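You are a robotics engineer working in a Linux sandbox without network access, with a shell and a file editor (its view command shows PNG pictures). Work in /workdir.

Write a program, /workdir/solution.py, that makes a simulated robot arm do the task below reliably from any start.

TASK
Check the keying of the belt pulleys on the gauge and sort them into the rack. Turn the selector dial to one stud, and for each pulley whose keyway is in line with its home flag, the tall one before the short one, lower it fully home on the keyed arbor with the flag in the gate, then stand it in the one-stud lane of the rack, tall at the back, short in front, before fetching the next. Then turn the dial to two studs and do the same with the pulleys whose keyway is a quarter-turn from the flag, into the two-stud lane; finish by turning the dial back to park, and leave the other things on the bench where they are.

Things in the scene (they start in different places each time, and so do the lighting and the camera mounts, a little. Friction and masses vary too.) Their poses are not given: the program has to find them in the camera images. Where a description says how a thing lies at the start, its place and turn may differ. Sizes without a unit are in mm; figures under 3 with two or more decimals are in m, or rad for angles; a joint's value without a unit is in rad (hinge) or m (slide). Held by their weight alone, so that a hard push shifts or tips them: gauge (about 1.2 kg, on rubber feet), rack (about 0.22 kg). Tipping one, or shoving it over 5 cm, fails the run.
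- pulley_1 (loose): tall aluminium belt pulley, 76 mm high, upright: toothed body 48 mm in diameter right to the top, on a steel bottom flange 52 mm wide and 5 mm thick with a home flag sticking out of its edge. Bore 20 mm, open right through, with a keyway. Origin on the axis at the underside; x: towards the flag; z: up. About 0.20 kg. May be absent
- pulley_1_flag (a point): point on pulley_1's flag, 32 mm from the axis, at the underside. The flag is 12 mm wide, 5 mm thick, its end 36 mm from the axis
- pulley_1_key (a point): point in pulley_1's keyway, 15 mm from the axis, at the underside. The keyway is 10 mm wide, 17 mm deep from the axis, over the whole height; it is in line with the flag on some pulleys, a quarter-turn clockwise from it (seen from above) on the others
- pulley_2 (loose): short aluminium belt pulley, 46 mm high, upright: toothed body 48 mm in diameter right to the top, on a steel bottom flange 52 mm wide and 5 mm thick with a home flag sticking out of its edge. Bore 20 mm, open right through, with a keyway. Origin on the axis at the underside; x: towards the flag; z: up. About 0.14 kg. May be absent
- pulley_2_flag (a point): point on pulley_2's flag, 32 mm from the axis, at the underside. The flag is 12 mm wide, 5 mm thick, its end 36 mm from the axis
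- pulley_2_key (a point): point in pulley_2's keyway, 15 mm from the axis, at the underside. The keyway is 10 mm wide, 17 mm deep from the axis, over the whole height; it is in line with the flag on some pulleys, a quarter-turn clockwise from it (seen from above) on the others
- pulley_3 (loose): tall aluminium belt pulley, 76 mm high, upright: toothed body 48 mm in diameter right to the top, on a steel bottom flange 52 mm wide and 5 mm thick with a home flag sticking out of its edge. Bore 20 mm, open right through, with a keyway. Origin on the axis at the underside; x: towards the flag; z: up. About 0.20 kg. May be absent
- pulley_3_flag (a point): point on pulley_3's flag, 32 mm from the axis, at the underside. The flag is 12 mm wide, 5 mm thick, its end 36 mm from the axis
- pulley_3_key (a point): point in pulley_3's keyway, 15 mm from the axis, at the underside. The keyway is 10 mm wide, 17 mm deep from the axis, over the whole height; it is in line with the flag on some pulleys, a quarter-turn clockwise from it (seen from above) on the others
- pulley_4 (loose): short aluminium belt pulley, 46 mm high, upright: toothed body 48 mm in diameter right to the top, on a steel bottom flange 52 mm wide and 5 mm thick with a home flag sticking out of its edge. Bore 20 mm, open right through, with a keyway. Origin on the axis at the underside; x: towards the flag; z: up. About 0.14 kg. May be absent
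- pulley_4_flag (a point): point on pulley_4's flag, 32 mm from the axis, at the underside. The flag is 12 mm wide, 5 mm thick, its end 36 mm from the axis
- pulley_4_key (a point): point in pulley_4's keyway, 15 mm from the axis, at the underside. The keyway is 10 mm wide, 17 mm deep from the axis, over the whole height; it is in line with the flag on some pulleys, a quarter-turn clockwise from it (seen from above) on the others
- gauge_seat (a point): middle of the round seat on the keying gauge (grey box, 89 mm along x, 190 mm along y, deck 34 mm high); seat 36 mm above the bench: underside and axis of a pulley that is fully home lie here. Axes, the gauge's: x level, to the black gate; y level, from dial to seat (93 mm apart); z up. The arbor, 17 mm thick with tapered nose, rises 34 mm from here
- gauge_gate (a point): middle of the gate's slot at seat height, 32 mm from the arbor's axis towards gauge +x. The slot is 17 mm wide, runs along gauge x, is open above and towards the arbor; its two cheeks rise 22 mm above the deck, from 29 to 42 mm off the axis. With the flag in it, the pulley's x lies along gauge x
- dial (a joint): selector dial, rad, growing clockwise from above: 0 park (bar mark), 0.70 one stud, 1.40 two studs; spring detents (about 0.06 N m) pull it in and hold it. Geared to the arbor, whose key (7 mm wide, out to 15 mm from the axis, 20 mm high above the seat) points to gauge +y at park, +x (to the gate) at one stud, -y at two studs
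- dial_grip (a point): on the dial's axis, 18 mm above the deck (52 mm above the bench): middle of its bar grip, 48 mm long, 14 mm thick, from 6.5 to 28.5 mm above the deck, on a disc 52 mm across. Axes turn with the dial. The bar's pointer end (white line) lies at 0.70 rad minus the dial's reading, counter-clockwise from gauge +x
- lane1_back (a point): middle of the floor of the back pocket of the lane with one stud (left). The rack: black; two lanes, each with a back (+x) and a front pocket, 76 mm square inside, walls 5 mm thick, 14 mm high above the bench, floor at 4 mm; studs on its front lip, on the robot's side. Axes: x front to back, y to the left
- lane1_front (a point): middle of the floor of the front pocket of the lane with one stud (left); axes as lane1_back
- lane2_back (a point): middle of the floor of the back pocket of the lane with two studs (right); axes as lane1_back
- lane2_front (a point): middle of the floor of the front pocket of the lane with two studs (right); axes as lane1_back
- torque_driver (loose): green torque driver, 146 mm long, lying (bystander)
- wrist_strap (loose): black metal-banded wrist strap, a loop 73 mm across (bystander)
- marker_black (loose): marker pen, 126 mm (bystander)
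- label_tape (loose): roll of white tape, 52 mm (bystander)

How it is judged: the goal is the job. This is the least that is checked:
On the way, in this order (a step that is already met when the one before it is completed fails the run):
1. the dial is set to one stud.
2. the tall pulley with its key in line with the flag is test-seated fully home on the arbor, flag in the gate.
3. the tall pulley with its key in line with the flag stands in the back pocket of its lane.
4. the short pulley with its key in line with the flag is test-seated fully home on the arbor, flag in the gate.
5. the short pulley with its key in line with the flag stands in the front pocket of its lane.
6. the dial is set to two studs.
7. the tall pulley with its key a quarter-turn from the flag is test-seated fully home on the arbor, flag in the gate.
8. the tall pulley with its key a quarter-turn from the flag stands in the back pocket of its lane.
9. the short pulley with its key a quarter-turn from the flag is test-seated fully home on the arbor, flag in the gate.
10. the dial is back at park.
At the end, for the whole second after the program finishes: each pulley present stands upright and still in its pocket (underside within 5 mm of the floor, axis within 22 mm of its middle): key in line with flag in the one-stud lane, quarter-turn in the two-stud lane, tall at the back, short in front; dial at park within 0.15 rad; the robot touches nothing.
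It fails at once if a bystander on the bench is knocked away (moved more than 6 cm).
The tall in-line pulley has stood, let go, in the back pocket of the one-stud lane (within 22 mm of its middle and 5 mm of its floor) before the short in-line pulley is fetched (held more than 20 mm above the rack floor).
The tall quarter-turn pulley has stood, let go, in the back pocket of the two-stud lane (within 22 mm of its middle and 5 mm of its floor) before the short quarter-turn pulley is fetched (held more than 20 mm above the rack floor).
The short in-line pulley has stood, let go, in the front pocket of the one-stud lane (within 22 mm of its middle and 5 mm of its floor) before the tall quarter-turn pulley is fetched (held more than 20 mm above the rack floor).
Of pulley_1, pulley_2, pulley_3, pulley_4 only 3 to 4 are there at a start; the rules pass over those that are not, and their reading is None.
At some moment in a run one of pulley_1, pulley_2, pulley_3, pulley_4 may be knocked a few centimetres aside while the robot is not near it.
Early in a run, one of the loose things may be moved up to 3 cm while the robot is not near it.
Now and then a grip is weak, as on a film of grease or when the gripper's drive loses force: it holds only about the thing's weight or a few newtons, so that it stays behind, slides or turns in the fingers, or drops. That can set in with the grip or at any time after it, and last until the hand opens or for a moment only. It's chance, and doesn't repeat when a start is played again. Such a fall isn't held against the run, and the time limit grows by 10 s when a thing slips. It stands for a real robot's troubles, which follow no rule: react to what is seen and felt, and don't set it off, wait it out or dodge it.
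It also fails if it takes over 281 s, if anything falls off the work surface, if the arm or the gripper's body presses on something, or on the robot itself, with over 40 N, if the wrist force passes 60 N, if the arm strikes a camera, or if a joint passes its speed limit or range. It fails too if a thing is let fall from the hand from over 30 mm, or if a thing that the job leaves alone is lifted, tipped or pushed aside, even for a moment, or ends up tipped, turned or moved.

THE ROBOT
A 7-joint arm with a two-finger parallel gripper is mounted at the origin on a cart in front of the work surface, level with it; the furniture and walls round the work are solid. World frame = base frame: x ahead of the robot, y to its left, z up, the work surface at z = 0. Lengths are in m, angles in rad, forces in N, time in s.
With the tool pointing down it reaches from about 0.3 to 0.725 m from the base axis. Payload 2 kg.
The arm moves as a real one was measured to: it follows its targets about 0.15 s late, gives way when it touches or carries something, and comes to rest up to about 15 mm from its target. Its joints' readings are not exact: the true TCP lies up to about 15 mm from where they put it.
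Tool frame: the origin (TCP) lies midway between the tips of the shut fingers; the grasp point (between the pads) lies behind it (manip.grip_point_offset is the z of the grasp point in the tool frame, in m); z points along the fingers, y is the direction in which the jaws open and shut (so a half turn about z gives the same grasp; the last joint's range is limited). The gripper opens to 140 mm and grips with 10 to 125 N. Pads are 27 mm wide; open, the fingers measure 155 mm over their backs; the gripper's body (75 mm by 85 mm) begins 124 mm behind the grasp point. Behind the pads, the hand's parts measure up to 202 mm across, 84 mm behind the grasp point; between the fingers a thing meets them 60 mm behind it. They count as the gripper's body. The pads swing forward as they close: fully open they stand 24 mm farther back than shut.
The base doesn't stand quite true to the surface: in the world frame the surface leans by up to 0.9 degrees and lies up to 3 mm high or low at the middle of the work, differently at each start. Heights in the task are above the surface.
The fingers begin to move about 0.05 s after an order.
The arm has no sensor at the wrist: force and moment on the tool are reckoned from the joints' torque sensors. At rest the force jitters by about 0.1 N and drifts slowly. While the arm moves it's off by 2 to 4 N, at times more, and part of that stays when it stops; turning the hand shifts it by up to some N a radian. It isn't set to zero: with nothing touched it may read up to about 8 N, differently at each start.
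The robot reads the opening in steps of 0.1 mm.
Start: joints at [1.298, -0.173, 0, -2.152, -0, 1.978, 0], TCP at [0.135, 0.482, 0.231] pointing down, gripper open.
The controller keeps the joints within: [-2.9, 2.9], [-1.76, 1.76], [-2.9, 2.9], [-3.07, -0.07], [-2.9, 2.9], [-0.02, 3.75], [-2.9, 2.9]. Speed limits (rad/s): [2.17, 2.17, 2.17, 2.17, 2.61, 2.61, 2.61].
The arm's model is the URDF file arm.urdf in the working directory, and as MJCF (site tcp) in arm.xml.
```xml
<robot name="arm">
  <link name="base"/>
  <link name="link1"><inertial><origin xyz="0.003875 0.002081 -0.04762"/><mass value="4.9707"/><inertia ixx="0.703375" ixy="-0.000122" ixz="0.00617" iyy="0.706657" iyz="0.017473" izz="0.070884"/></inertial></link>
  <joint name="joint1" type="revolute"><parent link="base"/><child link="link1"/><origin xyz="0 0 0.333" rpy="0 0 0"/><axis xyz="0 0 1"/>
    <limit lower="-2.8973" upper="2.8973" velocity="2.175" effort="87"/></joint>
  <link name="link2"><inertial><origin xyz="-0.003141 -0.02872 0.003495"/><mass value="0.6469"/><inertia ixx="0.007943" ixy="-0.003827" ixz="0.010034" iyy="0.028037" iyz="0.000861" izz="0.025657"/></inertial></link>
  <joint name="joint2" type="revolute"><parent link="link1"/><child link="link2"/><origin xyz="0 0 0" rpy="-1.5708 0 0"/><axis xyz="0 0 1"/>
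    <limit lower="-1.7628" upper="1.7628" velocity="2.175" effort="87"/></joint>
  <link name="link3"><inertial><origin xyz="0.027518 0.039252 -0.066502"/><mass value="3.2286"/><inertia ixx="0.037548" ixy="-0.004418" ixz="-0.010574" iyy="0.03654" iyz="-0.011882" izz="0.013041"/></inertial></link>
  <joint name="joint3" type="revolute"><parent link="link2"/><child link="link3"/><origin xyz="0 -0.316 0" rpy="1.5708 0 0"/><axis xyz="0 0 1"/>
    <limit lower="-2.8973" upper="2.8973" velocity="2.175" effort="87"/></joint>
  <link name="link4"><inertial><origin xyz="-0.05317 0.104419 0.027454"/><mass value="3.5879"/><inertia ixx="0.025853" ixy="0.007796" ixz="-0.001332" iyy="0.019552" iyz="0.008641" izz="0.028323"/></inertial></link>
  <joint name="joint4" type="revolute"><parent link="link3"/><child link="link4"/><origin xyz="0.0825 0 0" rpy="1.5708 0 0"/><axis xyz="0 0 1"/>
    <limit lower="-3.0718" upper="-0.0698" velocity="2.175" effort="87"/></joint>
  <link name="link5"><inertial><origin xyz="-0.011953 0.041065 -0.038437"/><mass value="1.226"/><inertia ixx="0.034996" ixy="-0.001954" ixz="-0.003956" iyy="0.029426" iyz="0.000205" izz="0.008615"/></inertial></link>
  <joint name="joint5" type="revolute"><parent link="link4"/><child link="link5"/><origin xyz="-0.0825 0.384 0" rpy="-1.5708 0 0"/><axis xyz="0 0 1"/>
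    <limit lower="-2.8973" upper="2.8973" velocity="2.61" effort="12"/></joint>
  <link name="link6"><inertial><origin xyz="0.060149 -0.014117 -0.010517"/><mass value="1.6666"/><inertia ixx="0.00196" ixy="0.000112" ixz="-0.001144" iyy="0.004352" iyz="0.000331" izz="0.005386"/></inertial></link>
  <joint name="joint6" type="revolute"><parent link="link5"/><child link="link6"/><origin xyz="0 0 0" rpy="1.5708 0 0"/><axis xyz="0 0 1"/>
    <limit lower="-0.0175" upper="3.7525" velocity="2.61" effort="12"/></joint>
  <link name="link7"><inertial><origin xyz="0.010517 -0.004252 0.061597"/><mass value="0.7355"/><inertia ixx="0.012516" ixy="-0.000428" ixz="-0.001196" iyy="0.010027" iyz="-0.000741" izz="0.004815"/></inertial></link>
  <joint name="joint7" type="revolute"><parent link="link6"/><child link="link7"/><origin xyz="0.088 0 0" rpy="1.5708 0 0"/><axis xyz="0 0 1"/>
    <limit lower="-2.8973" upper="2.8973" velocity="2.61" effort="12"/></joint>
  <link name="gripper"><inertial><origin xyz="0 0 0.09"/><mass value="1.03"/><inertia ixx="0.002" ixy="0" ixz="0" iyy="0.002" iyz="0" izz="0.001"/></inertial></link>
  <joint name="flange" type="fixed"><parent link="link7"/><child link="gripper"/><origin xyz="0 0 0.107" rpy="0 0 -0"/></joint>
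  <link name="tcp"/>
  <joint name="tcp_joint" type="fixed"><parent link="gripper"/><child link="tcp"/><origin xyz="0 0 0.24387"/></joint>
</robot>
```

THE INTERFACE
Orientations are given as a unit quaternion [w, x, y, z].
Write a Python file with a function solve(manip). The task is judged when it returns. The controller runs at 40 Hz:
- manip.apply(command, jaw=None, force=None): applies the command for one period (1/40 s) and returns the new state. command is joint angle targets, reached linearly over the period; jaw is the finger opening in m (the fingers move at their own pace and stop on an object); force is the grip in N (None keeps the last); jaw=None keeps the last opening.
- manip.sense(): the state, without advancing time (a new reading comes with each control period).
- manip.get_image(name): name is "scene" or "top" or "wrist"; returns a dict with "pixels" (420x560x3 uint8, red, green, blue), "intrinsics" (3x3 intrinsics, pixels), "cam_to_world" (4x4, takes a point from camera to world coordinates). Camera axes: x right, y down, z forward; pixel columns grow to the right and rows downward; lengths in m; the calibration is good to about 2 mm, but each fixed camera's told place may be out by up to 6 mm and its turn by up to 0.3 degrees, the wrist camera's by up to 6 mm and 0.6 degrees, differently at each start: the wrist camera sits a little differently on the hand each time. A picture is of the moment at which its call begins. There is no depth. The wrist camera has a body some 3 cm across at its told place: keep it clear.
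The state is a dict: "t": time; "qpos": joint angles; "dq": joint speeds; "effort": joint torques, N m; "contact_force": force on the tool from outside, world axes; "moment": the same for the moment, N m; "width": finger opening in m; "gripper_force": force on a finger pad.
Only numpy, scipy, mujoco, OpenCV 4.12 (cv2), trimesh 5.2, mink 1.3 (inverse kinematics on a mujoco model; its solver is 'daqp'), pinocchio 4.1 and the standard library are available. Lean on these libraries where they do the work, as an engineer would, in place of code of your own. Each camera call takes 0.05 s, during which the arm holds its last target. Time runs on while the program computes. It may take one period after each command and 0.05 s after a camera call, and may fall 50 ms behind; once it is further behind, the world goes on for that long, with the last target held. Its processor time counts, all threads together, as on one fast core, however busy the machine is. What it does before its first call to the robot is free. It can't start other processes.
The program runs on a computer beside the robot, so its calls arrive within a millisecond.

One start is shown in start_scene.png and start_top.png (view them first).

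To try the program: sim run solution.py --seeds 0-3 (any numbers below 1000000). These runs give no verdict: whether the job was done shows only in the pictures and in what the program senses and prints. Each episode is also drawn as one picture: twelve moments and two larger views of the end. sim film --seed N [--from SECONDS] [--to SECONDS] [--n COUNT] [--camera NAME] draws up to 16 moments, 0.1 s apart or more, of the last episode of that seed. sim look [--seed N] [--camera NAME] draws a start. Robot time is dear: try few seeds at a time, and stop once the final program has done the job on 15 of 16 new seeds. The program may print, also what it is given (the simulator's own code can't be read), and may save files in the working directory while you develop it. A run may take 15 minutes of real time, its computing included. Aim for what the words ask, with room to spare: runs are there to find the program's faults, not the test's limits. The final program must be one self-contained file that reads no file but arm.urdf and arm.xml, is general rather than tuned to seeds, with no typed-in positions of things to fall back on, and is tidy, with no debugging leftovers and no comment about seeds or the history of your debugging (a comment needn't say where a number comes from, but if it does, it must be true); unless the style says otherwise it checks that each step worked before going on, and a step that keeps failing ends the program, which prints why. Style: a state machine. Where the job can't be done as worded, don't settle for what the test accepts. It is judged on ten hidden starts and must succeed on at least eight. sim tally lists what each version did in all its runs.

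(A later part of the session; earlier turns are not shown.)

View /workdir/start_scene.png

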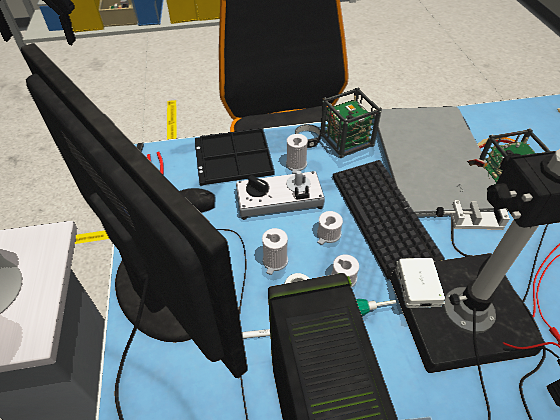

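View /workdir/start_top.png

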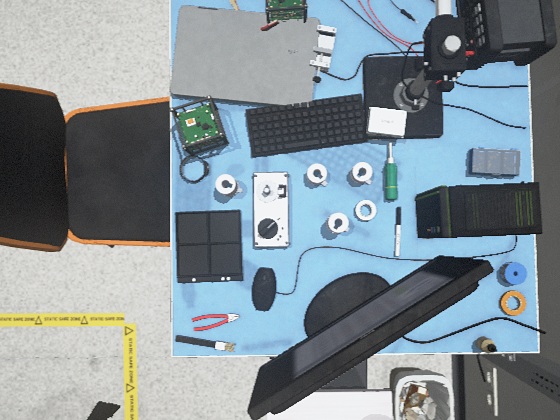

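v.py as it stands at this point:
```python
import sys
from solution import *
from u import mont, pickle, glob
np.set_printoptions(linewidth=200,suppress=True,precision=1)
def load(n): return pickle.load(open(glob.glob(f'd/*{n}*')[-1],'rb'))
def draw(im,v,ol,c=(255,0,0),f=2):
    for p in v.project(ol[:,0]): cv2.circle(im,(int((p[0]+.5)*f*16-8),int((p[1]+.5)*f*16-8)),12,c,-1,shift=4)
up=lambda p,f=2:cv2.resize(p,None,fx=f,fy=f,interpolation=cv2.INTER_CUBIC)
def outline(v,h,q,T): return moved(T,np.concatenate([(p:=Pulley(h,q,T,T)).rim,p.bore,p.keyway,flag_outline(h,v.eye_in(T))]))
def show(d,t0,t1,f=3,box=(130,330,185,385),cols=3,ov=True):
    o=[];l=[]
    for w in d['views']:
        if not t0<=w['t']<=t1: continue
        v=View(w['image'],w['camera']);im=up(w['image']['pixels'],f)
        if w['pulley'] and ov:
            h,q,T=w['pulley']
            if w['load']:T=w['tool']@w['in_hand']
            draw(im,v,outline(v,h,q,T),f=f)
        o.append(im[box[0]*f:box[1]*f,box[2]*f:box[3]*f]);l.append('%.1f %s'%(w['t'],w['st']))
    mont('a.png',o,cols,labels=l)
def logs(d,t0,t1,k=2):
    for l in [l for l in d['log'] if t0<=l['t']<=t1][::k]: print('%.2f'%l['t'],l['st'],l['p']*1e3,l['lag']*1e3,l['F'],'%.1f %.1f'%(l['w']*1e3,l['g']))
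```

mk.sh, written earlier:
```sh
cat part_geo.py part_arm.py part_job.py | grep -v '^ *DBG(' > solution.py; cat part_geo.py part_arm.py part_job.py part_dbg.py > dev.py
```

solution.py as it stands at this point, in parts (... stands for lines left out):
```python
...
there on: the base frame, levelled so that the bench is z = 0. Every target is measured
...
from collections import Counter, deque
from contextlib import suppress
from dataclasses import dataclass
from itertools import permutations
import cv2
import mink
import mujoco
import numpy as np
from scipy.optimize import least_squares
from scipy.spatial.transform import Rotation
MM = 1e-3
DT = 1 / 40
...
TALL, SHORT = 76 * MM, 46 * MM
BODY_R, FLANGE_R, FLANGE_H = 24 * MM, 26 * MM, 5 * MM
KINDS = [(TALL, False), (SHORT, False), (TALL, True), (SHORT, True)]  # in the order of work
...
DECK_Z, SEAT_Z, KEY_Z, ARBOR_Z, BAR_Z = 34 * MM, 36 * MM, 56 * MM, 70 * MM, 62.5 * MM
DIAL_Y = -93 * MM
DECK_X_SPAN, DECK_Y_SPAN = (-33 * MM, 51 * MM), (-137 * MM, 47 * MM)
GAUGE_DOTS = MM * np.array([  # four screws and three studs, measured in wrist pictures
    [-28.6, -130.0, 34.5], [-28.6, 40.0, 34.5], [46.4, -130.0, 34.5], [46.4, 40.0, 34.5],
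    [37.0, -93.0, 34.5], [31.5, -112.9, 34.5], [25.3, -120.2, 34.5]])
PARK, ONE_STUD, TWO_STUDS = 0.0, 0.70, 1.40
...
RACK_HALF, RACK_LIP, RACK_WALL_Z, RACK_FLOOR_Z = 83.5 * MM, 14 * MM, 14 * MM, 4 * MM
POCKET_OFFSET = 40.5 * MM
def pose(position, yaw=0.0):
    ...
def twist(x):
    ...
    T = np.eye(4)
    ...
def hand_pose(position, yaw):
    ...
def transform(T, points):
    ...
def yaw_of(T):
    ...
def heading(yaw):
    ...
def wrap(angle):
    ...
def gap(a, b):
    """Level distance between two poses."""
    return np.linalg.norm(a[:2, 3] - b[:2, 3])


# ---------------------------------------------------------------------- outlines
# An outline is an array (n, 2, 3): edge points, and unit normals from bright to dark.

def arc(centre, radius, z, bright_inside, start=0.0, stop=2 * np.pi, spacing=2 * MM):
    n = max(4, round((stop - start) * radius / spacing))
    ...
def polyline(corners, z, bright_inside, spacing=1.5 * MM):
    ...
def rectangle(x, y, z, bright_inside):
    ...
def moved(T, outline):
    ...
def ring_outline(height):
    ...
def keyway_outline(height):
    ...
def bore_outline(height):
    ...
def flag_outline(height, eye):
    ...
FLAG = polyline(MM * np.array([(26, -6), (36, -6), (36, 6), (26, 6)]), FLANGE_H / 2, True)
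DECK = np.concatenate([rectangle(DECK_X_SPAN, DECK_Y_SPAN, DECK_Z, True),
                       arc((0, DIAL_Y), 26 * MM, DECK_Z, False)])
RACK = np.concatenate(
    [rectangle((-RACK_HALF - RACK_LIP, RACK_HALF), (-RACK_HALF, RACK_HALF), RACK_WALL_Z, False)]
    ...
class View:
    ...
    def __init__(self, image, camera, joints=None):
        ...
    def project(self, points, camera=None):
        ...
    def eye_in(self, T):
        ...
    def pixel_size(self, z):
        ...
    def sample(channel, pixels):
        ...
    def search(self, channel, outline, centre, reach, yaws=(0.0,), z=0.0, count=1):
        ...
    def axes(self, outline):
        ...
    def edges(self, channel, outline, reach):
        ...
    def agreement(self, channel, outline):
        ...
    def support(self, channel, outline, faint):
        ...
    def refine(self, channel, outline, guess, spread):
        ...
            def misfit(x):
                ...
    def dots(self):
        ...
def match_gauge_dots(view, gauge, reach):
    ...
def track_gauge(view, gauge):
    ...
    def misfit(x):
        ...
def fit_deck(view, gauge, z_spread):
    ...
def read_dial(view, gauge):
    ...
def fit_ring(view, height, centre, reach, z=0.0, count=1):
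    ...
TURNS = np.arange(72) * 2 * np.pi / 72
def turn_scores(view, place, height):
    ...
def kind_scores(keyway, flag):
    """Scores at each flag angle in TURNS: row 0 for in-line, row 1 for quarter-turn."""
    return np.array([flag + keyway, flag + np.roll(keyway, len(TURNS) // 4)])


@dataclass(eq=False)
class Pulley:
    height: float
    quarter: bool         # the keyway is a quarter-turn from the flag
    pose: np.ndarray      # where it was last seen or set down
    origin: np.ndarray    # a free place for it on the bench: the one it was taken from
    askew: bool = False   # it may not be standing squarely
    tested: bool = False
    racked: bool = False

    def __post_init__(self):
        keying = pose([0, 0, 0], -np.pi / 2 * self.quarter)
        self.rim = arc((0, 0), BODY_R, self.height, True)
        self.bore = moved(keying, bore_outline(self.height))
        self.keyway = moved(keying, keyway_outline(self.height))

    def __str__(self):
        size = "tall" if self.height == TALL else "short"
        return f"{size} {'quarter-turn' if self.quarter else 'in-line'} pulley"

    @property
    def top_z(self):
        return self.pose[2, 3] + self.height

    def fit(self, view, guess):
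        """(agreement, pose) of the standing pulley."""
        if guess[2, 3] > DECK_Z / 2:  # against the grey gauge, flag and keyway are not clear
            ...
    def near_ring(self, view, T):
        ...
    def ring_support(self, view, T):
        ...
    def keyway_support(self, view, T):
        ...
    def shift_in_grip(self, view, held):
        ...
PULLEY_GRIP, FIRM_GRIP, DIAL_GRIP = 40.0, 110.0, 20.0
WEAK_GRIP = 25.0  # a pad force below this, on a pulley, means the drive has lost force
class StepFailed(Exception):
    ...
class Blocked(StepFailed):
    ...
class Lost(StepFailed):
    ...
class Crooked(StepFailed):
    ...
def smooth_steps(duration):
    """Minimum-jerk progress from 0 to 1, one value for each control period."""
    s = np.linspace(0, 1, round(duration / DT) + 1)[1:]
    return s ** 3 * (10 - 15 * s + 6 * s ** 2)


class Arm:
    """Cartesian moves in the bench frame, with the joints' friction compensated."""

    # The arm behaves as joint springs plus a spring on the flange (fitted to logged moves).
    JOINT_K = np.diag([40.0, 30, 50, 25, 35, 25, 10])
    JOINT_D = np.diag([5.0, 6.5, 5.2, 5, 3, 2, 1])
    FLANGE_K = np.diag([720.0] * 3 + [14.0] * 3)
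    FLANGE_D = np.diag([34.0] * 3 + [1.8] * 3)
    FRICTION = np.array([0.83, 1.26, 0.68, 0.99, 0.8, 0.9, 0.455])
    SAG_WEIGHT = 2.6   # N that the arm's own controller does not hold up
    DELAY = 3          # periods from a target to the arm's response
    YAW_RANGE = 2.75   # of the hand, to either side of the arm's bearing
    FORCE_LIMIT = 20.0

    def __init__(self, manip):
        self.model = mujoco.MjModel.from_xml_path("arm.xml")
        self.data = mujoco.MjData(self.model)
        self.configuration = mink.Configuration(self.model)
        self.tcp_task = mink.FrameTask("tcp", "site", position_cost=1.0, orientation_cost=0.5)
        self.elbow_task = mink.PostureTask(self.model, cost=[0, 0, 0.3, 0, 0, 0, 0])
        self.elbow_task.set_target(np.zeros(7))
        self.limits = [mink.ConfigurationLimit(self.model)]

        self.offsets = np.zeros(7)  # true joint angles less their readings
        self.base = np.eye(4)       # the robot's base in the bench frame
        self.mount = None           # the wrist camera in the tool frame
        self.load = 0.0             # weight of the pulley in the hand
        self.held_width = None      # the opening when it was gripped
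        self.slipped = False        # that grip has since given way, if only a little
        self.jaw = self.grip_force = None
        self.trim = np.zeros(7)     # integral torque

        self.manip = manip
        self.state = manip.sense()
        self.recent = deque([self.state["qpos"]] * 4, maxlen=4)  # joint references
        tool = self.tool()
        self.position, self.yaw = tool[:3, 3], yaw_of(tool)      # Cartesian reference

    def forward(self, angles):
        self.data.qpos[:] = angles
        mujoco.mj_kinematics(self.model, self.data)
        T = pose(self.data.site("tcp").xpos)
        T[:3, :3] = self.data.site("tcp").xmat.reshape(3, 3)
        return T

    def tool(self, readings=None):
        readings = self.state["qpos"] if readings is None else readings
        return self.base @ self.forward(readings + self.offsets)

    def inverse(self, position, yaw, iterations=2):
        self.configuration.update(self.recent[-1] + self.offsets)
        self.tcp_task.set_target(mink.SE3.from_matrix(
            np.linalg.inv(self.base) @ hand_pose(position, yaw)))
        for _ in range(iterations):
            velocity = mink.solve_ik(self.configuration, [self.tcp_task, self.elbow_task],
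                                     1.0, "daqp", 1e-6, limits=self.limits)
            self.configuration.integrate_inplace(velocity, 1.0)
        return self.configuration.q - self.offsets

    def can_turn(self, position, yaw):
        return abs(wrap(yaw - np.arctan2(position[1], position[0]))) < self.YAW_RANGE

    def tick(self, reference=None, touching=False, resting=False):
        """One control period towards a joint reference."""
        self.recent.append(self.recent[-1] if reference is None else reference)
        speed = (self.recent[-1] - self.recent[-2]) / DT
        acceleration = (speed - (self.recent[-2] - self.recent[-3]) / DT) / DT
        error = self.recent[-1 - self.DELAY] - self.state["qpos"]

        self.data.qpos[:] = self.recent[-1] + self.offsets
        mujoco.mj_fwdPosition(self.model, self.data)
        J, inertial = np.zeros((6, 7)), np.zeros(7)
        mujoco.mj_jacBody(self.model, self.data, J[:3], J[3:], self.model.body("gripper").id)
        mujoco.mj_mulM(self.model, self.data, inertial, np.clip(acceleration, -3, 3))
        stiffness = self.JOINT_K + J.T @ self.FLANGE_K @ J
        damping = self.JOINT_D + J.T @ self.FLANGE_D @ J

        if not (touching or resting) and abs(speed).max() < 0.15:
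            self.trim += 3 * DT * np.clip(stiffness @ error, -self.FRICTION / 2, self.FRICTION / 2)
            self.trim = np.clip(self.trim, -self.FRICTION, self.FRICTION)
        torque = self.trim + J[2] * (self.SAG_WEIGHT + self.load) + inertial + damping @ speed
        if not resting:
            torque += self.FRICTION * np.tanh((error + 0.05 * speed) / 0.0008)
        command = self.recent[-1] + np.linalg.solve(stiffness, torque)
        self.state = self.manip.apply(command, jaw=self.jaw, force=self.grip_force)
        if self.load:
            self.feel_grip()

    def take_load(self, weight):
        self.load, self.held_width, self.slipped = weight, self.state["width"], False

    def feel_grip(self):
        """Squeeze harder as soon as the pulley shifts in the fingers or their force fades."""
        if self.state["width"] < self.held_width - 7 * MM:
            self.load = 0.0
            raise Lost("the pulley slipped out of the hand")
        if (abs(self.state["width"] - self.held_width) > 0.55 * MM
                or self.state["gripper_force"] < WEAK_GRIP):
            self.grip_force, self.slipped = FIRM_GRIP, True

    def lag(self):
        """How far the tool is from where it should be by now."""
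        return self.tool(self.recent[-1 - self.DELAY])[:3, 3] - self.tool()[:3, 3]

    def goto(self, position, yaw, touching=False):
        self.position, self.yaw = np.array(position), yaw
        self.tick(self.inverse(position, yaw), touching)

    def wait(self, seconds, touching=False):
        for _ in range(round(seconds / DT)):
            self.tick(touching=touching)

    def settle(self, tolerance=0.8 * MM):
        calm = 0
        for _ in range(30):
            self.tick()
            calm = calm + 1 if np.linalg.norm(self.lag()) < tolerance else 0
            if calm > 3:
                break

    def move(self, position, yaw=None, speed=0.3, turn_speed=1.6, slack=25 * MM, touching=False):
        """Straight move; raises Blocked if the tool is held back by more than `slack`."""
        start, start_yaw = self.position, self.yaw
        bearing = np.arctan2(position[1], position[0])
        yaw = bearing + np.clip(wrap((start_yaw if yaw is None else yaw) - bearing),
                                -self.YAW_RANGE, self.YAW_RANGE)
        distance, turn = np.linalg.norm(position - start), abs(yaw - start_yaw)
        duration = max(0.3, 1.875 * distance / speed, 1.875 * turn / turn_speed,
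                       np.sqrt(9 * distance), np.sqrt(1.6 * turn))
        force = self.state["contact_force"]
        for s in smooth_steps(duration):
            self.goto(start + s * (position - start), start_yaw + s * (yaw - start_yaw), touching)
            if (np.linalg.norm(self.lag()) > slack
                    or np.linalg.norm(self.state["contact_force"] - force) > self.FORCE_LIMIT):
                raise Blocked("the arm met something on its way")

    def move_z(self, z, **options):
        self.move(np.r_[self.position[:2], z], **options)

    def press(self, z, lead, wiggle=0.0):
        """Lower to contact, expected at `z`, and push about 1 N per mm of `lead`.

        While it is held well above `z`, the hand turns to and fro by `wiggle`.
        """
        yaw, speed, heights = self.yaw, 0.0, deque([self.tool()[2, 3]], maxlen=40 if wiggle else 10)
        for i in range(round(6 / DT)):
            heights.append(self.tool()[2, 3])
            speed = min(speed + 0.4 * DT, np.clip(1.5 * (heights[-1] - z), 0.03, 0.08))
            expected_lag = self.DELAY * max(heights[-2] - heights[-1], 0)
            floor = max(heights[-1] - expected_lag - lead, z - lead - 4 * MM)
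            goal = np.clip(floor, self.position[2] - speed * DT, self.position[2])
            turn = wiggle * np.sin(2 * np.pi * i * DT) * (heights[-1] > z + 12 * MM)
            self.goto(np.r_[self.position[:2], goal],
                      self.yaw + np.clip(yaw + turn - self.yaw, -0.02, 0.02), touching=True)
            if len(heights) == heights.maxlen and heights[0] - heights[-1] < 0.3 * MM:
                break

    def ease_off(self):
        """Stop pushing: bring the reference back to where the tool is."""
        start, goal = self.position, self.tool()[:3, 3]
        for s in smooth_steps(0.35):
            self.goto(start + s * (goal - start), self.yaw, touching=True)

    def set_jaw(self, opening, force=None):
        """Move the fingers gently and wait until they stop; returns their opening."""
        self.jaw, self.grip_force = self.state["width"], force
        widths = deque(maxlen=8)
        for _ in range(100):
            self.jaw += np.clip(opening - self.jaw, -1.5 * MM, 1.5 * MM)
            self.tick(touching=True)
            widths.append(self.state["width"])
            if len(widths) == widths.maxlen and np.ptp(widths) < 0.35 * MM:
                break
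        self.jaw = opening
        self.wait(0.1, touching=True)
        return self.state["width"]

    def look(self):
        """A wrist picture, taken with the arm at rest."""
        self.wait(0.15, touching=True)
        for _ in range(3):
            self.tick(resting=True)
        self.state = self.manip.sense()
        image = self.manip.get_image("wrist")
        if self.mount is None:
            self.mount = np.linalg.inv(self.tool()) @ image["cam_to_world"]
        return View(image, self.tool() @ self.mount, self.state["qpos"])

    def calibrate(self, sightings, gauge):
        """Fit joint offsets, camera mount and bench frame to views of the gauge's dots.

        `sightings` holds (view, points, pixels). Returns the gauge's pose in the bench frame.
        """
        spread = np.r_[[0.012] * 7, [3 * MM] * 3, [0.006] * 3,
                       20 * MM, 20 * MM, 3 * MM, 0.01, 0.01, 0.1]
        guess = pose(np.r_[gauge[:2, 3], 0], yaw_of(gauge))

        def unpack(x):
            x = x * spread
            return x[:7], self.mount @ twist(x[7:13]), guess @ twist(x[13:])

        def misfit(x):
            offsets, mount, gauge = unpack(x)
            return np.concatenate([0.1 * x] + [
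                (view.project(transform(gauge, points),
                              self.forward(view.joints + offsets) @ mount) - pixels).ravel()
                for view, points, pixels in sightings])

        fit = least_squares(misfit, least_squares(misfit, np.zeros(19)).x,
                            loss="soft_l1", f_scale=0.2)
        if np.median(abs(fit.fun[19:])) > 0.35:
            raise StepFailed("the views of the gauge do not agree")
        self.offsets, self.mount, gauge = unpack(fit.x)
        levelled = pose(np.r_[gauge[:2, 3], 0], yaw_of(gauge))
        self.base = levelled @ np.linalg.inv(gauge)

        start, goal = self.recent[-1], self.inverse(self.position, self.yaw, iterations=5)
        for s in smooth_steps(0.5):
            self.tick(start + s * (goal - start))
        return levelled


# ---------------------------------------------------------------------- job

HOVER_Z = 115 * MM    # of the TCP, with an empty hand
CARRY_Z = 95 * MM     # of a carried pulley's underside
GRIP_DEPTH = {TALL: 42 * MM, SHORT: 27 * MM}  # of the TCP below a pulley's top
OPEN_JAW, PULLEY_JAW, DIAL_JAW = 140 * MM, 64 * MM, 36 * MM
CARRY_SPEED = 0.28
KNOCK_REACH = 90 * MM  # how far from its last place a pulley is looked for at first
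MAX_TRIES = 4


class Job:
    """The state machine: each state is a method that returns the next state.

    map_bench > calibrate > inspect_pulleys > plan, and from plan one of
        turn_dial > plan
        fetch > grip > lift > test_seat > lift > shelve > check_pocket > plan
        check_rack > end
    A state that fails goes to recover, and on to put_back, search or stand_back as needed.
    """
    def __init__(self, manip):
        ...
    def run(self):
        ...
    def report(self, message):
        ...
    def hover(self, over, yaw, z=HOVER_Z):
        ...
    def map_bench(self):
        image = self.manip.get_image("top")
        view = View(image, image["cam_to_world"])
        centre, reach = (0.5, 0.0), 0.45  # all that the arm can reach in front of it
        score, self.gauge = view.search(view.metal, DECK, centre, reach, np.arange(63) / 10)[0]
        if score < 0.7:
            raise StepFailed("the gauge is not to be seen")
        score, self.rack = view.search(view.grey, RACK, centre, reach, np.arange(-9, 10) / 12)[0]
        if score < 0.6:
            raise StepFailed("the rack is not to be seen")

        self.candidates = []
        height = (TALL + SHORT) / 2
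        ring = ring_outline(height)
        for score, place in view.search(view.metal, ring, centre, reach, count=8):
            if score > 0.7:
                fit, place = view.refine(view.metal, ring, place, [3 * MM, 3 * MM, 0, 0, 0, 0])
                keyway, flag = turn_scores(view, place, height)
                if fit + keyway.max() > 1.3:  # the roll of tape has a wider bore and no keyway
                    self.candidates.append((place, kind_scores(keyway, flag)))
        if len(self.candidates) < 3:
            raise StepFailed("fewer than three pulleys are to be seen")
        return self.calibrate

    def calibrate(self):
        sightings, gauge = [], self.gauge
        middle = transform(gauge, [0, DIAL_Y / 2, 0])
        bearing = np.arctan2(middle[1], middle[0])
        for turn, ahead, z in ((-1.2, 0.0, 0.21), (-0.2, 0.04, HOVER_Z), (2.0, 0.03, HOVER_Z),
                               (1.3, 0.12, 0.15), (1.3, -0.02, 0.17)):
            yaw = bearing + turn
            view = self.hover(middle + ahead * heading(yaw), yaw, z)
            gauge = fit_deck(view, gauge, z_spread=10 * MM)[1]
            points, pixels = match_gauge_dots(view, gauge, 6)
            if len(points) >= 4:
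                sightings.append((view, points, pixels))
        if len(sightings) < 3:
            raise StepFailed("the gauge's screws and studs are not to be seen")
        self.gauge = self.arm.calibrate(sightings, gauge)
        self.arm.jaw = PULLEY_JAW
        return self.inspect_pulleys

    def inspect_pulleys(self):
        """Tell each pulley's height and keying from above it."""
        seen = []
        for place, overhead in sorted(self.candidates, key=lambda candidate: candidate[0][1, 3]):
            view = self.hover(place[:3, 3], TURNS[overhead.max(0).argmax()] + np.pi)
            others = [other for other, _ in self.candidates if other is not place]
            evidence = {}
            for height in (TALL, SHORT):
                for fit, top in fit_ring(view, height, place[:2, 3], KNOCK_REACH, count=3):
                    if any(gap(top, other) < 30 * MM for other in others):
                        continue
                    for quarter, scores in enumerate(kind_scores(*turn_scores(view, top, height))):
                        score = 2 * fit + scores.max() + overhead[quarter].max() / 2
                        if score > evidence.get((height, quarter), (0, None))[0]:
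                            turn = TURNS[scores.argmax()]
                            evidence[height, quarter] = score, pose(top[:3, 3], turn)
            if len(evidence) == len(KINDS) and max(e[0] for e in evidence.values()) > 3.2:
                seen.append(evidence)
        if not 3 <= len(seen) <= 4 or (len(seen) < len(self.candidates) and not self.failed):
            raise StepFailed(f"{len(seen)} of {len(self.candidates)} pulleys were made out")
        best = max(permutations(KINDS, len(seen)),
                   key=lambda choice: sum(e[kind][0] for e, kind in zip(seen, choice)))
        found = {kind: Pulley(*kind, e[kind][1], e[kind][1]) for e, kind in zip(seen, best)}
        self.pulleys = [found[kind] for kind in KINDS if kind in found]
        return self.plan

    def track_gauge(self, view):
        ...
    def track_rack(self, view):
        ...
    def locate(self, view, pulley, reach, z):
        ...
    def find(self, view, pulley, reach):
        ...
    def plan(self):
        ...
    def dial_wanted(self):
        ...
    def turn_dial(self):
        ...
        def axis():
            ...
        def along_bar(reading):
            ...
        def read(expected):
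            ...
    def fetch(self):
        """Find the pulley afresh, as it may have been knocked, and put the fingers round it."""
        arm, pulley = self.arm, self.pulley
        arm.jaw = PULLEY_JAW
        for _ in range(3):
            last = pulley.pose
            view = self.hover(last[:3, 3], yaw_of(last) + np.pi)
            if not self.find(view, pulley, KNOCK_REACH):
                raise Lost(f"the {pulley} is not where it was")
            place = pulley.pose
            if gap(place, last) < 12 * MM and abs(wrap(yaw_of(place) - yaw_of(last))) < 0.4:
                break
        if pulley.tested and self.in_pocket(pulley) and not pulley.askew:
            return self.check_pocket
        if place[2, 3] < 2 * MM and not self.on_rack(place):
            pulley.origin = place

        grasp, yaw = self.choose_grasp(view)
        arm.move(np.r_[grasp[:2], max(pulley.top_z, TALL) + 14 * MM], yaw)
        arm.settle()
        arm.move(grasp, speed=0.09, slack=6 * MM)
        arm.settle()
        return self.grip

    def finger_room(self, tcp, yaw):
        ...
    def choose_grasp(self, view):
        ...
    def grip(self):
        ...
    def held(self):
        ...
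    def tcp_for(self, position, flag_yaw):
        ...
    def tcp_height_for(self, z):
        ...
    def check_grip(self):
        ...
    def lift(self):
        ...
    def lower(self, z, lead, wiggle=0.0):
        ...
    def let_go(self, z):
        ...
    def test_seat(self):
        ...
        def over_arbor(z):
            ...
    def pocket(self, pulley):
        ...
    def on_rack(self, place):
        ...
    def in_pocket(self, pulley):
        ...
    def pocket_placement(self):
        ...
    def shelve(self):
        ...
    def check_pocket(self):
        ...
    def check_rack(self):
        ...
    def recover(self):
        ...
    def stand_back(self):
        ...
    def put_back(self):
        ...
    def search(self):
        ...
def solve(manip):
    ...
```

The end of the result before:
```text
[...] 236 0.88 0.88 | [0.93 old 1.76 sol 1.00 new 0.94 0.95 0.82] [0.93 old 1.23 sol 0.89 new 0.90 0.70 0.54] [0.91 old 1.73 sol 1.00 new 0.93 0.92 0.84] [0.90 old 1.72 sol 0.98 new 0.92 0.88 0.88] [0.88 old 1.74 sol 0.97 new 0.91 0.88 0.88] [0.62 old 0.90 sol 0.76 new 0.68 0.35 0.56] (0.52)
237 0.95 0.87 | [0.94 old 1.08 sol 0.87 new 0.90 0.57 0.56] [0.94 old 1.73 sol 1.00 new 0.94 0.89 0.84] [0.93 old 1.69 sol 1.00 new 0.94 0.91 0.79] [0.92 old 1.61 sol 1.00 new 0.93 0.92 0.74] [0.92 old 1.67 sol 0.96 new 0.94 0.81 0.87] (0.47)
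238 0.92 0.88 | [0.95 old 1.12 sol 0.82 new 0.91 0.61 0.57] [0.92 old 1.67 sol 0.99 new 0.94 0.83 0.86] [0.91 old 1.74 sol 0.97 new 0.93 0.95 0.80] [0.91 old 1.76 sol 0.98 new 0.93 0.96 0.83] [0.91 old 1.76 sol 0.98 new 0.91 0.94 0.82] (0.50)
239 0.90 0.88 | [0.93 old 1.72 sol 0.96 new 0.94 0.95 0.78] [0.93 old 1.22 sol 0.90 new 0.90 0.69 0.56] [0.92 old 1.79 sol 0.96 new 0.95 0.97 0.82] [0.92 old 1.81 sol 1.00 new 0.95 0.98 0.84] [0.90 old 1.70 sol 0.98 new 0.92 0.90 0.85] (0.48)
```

```bash
cd /workdir && cat > t10.py <<'E'
from v import *
np.set_printoptions(precision=2)
tops=pickle.load(open('tops.pk','rb'))
h=(TALL+SHORT)/2; ring=ring_outline(h)
face=np.concatenate([arc((0,0),BODY_R,h,True),bore_outline(h),keyway_outline(h)])
R=[];o=[];l=[]
for name,im in tops:
    v=View(im,im['cam_to_world'])
    G=v.search(v.metal,DECK,(.5,0),.45,np.arange(63)/10)[0][1]
    for s,p in v.search(v.metal,ring,(.5,0),.45,count=8):
        if s<0.55: break
        s2,p2=v.search(v.metal,face,p[:2,3],8*MM,TURNS[::3])[0]
        fit2,q2=v.refine(v.metal,face,p2,[3*MM,3*MM,0,0,0,0.1]);k2,f2=turn_scores(v,q2,h)
        inner=np.concatenate([bore_outline(h),keyway_outline(h)])
        a=v.agreement(v.metal,moved(q2,inner)); ks=kind_scores(k2,f2)
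        R.append([s,fit2,k2.max(),a,ks.max(),f2.max(),gap(q2,G)])
        if s<0.8 and fit2>.5:
            u,w=v.project(q2[:3,3]+[0,0,h]).astype(int);o.append(up(im['pixels'][w-25:w+25,u-25:u+25],4));l.append('%.2f %.2f %.2f'%(s,fit2,k2.max()))
R=np.array(R)
pul=(R[:,1]+R[:,2]>1.4)&(R[:,0]>.75); tape=(~pul)&(R[:,0]>.8); rest=~pul&~tape
for n,m in(('pul',pul),('tape',tape),('rest',rest)): print(n,m.sum(),R[m].min(0),R[m].max(0))
mont('a.png',o,6,labels=l)
E
python t10.py
```

View /workdir/pics/a.png

```text
pul 171 [0.76 0.74 0.73 0.76 0.89 0.19 0.09] [0.94 0.99 0.9  0.99 1.63 0.8  0.27]
tape 46 [0.81 0.57 0.54 0.33 0.69 0.21 0.19] [0.96 0.72 0.59 0.59 0.96 0.39 0.28]
rest 23 [0.56 0.33 0.39 0.27 0.48 0.23 0.  ] [0.79 0.84 0.8  0.89 1.15 0.66 0.67]
```

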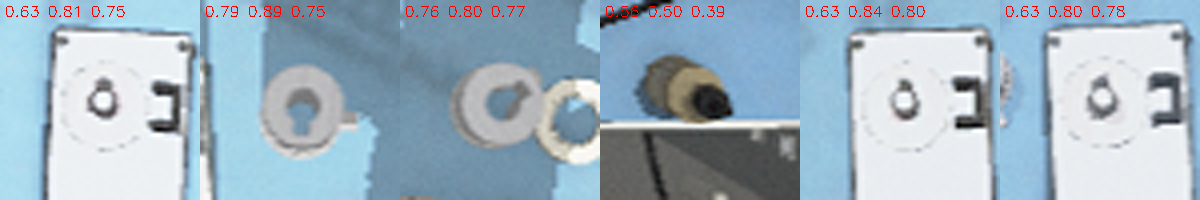

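```bash
cd /workdir && cp solution.py solution_v10.py && python - <<'E'
s=open('part_job.py').read()
a=s.index("        self.candidates = []\n        height = (TALL + SHORT) / 2")
b=s.index("        if len(self.candidates) < 3:")
s=s[:a]+'''        self.candidates = [(place, keying) for place, keying in spot_pulleys(view, centre, reach)
                           if gap(place, self.gauge) > 40 * MM]  # the seat looks like a pulley
'''+s[b:]
a=s.index("    def inspect_pulleys(self):")
b=s.index("        if not 3 <= len(seen) <= 4")
s=s[:a]+'''    def inspect(self, place, keying):
        """{kind: (score, pose)} for one candidate, seen from above and from its flag's side."""
        others = [self.gauge] + [other for other, _ in self.candidates if other is not place]
        evidence = dict.fromkeys(KINDS, (0.0, place))
        for _ in range(2):
            view = self.hover(place[:3, 3], yaw_of(place) + np.pi)
            for (height, quarter), score, where in rate_kinds(view, place[:2, 3], KNOCK_REACH):
                score += keying[quarter] / 2
                if score > evidence[height, quarter][0] and all(
                        gap(where, other) > 30 * MM for other in others):
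                    evidence[height, quarter] = score, where
            last, place = place, max(evidence.values(), key=lambda rating: rating[0])[1]
            DBG("kinds", *[evidence[kind][0] for kind in KINDS], gap(place, last) * 1e3)
            if unmoved(place, last):
                break
        return evidence

    def inspect_pulleys(self):
        """Tell each pulley's height and keying; no two pulleys are of the same kind."""
        seen = [self.inspect(*candidate)
                for candidate in sorted(self.candidates, key=lambda candidate: candidate[0][1, 3])]
        seen = [evidence for evidence in seen if any(score > 3.1 for score, _ in evidence.values())]
'''+s[b:]
s=s.replace('''            if gap(place, last) < 12 * MM and abs(wrap(yaw_of(place) - yaw_of(last))) < 0.4:
''','''            if unmoved(place, last):
''')
open('part_job.py','w').write(s)

s=open('part_geo.py').read()
s=s.replace('''    return np.linalg.norm(a[:2, 3] - b[:2, 3])

''','''    return np.linalg.norm(a[:2, 3] - b[:2, 3])


def unmoved(a, b):
    """Whether two poses are so alike that a look aimed at one serves for the other."""
    return gap(a, b) < 12 * MM and abs(wrap(yaw_of(a) - yaw_of(b))) < 0.4

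''')
s=s.replace('''    return np.array([flag + keyway, flag + np.roll(keyway, len(TURNS) // 4)])

''','''    return np.array([flag + keyway, flag + np.roll(keyway, len(TURNS) // 4)])


def spot_pulleys(view, centre, reach):
    """(pose, score of each keying) of what looks like a pulley from too far to tell heights."""
    height = (TALL + SHORT) / 2
    keyed_bore = np.concatenate([bore_outline(height), keyway_outline(height)])
    face = np.concatenate([arc((0, 0), BODY_R, height, True), keyed_bore])
    for score, place in view.search(view.metal, ring_outline(height), centre, reach, count=8):
        if score < 0.6:
            break
        place = view.search(view.metal, face, place[:2, 3], 8 * MM, TURNS[::3])[0][1]
        place = view.refine(view.metal, face, place, [3 * MM, 3 * MM, 0, 0, 0, 0.1])[1]
        keyway, flag = turn_scores(view, place, height)
        DBG("cand", score, view.agreement(view.metal, moved(place, keyed_bore)) + keyway.max(), place[:2, 3])
        # The roll of tape has a wider bore and no keyway.
        if view.agreement(view.metal, moved(place, keyed_bore)) + keyway.max() > 1.33:
            scores = kind_scores(keyway, flag)
            yield pose(place[:3, 3], TURNS[scores.max(0).argmax()]), scores.max(1)


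def rate_kinds(view, centre, reach):
    """(kind, score, pose) for each way of reading the top faces near `centre`."""
    for height in (TALL, SHORT):
        for fit, place in fit_ring(view, height, centre, reach, count=4):
            for quarter, scores in enumerate(kind_scores(*turn_scores(view, place, height))):
                turn = TURNS[scores.argmax()]
                yield (height, quarter), 2 * fit + scores.max(), pose(place[:3, 3], turn)

''')
open('part_geo.py','w').write(s)
E
sh mk.sh; awk 'length>100{print FILENAME": "FNR": "length}' solution.py
cat > t11.py <<'E'
from v import *
import time
np.set_printoptions(precision=2)
# overhead counts
for name,im in pickle.load(open('tops.pk','rb')):
    v=View(im,im['cam_to_world']);G=v.search(v.metal,DECK,(.5,0),.45,np.arange(63)/10)[0][1]
    c=[x for x in spot_pulleys(v,(.5,0),.45) if gap(x[0],G)>.04]
    print(name,len(c),''.join('IQ'[k.argmax()] for _,k in c),'%.2f'%min(abs(k[0]-k[1]) for _,k in c),end='; ')
print()
# wrist ratings
for f in sorted(glob.glob('d/r_*')):
    d=pickle.load(open(f,'rb'))
    for w in d['views']:
        if w['st']=='inspect_pulleys':
            v=View(w['image'],w['camera']);t=time.time()
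            r=sorted(rate_kinds(v,w['tool'][:2,3],.09),key=lambda x:-x[1])
            print(f[4:9],'%.1f %.2fs'%(w['t'],time.time()-t),' '.join('%s%s %.2f@%d'%('TS'[k[0]<.06],'IQ'[k[1]],s,gap(p,w['tool'])*1e3) for k,s,p in r[:6]))
E
python t11.py
```

```text
50877 4 IQIQ 0.46; 51254 4 IQQI 0.39; 53113 3 IIQ 0.22; 54037 3 IIQ 0.37; 54037 3 IQI 0.33; 54602 4 QIIQ 0.34; 200 4 IIQQ 0.50; 201 4 IQIQ 0.11; 202 4 QIIQ 0.26; 203 4 IIQQ 0.34; 204 4 QQII 0.25; 205 3 QIQ 0.08; 206 4 QIQI 0.13; 207 4 IQIQ 0.35; 208 4 IQQI 0.24; 209 4 IQQI 0.21; 210 4 IQIQ 0.33; 211 4 IIQQ 0.20; 212 3 IQI 0.36; 213 4 QIQI 0.33; 214 4 IQQI 0.42; 215 4 IIQQ 0.13; 216 3 IQQ 0.44; 217 4 IQIQ 0.36; 218 3 QQI 0.31; 219 3 QIQ 0.39; 220 3 IQI 0.35; 221 3 QIQ 0.30; 222 4 IQIQ 0.46; 223 4 IQQI 0.35; 224 4 IIQQ 0.38; 225 4 IQQI 0.44; 226 3 QII 0.43; 227 4 IQIQ 0.28; 228 4 IIQQ 0.21; 229 3 IQQ 0.45; 230 4 QIQI 0.36; 231 3 IIQ 0.25; 232 4 IQQI 0.26; 233 4 IIQQ 0.33; 234 4 IIQQ 0.34; 235 4 QIIQ 0.32; 236 4 QIIQ 0.24; 237 4 IQIQ 0.44; 238 4 QQII 0.43; 239 4 IQIQ 0.41; 
50877 14.4 0.27s SI 3.55@12 SQ 3.41@83 SI 2.76@83 SQ 2.66@12 SQ 1.60@71 SI 1.56@71
50877 15.7 0.27s SQ 3.53@9 SI 3.01@105 SI 2.71@9 SQ 2.66@105 TQ 1.80@101 TI 1.74@101
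50877 17.3 0.27s SQ 3.53@98 TQ 3.52@7 SI 2.74@98 TI 2.73@7 TQ 2.05@96 TI 1.75@96
50877 19.2 0.27s TI 3.52@9 TQ 2.60@9 TQ 1.65@37 TI 1.55@37 SQ 1.37@22 TQ 1.34@108
51254 14.4 0.27s TQ 2.97@2 TI 2.46@2 SQ 2.44@123 SI 2.14@123 TI 1.39@109 SQ 1.37@5
51254 15.8 0.26s SQ 3.11@5 SI 2.59@5 SQ 1.41@100 TQ 1.39@91 TI 1.29@80 TI 1.28@91
51254 17.2 0.26s TI 3.21@2 SQ 2.99@91 TQ 2.46@2 SI 2.44@91 TQ 1.49@87 TI 1.41@87
51254 19.3 0.26s SI 3.23@6 SQ 2.50@6 TQ 1.64@112 TI 1.35@61 SI 1.34@102 TQ 1.33@61
53113 14.2 0.28s SI 3.48@2 SQ 2.65@2 TI 1.85@87 TQ 1.72@87 SI 1.51@70 TQ 1.44@57
53113 15.8 0.27s SQ 3.54@1 SI 2.77@1 SI 1.60@96 TI 1.54@9 SQ 1.49@96 SQ 1.48@30
53113 17.3 0.27s TI 3.51@4 SI 3.40@81 TQ 2.80@4 SQ 2.76@81 TI 1.99@79 TQ 1.47@79
54037 14.2 0.27s SI 3.37@4 SQ 2.59@4 SI 1.66@103 SQ 1.60@103 SI 1.38@85 SQ 1.35@72
54037 15.6 0.27s TI 3.43@55 SI 3.28@105 TQ 3.18@90 TQ 2.70@55 SQ 2.52@105 TI 2.34@90
54037 16.9 0.27s TQ 3.05@5 TI 2.26@5 SQ 1.88@15 TQ 1.77@56 TI 1.67@56 SI 1.64@15
54602 14.4 0.27s TI 3.43@12 SI 3.07@83 TQ 2.70@12 SQ 2.55@83 SQ 1.91@91 SI 1.88@91
54602 15.9 0.26s TQ 3.46@8 TI 2.82@8 SI 1.50@113 SI 1.45@94 SQ 1.40@94 SQ 1.36@113
54602 17.4 0.26s SI 3.49@11 SQ 2.76@11 TI 2.54@76 TQ 2.43@76 SI 1.57@78 SQ 1.46@68
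54602 19.3 0.26s SQ 3.38@8 SI 2.70@8 SQ 1.54@104 SQ 1.53@71 SI 1.52@104 SI 1.52@71
```

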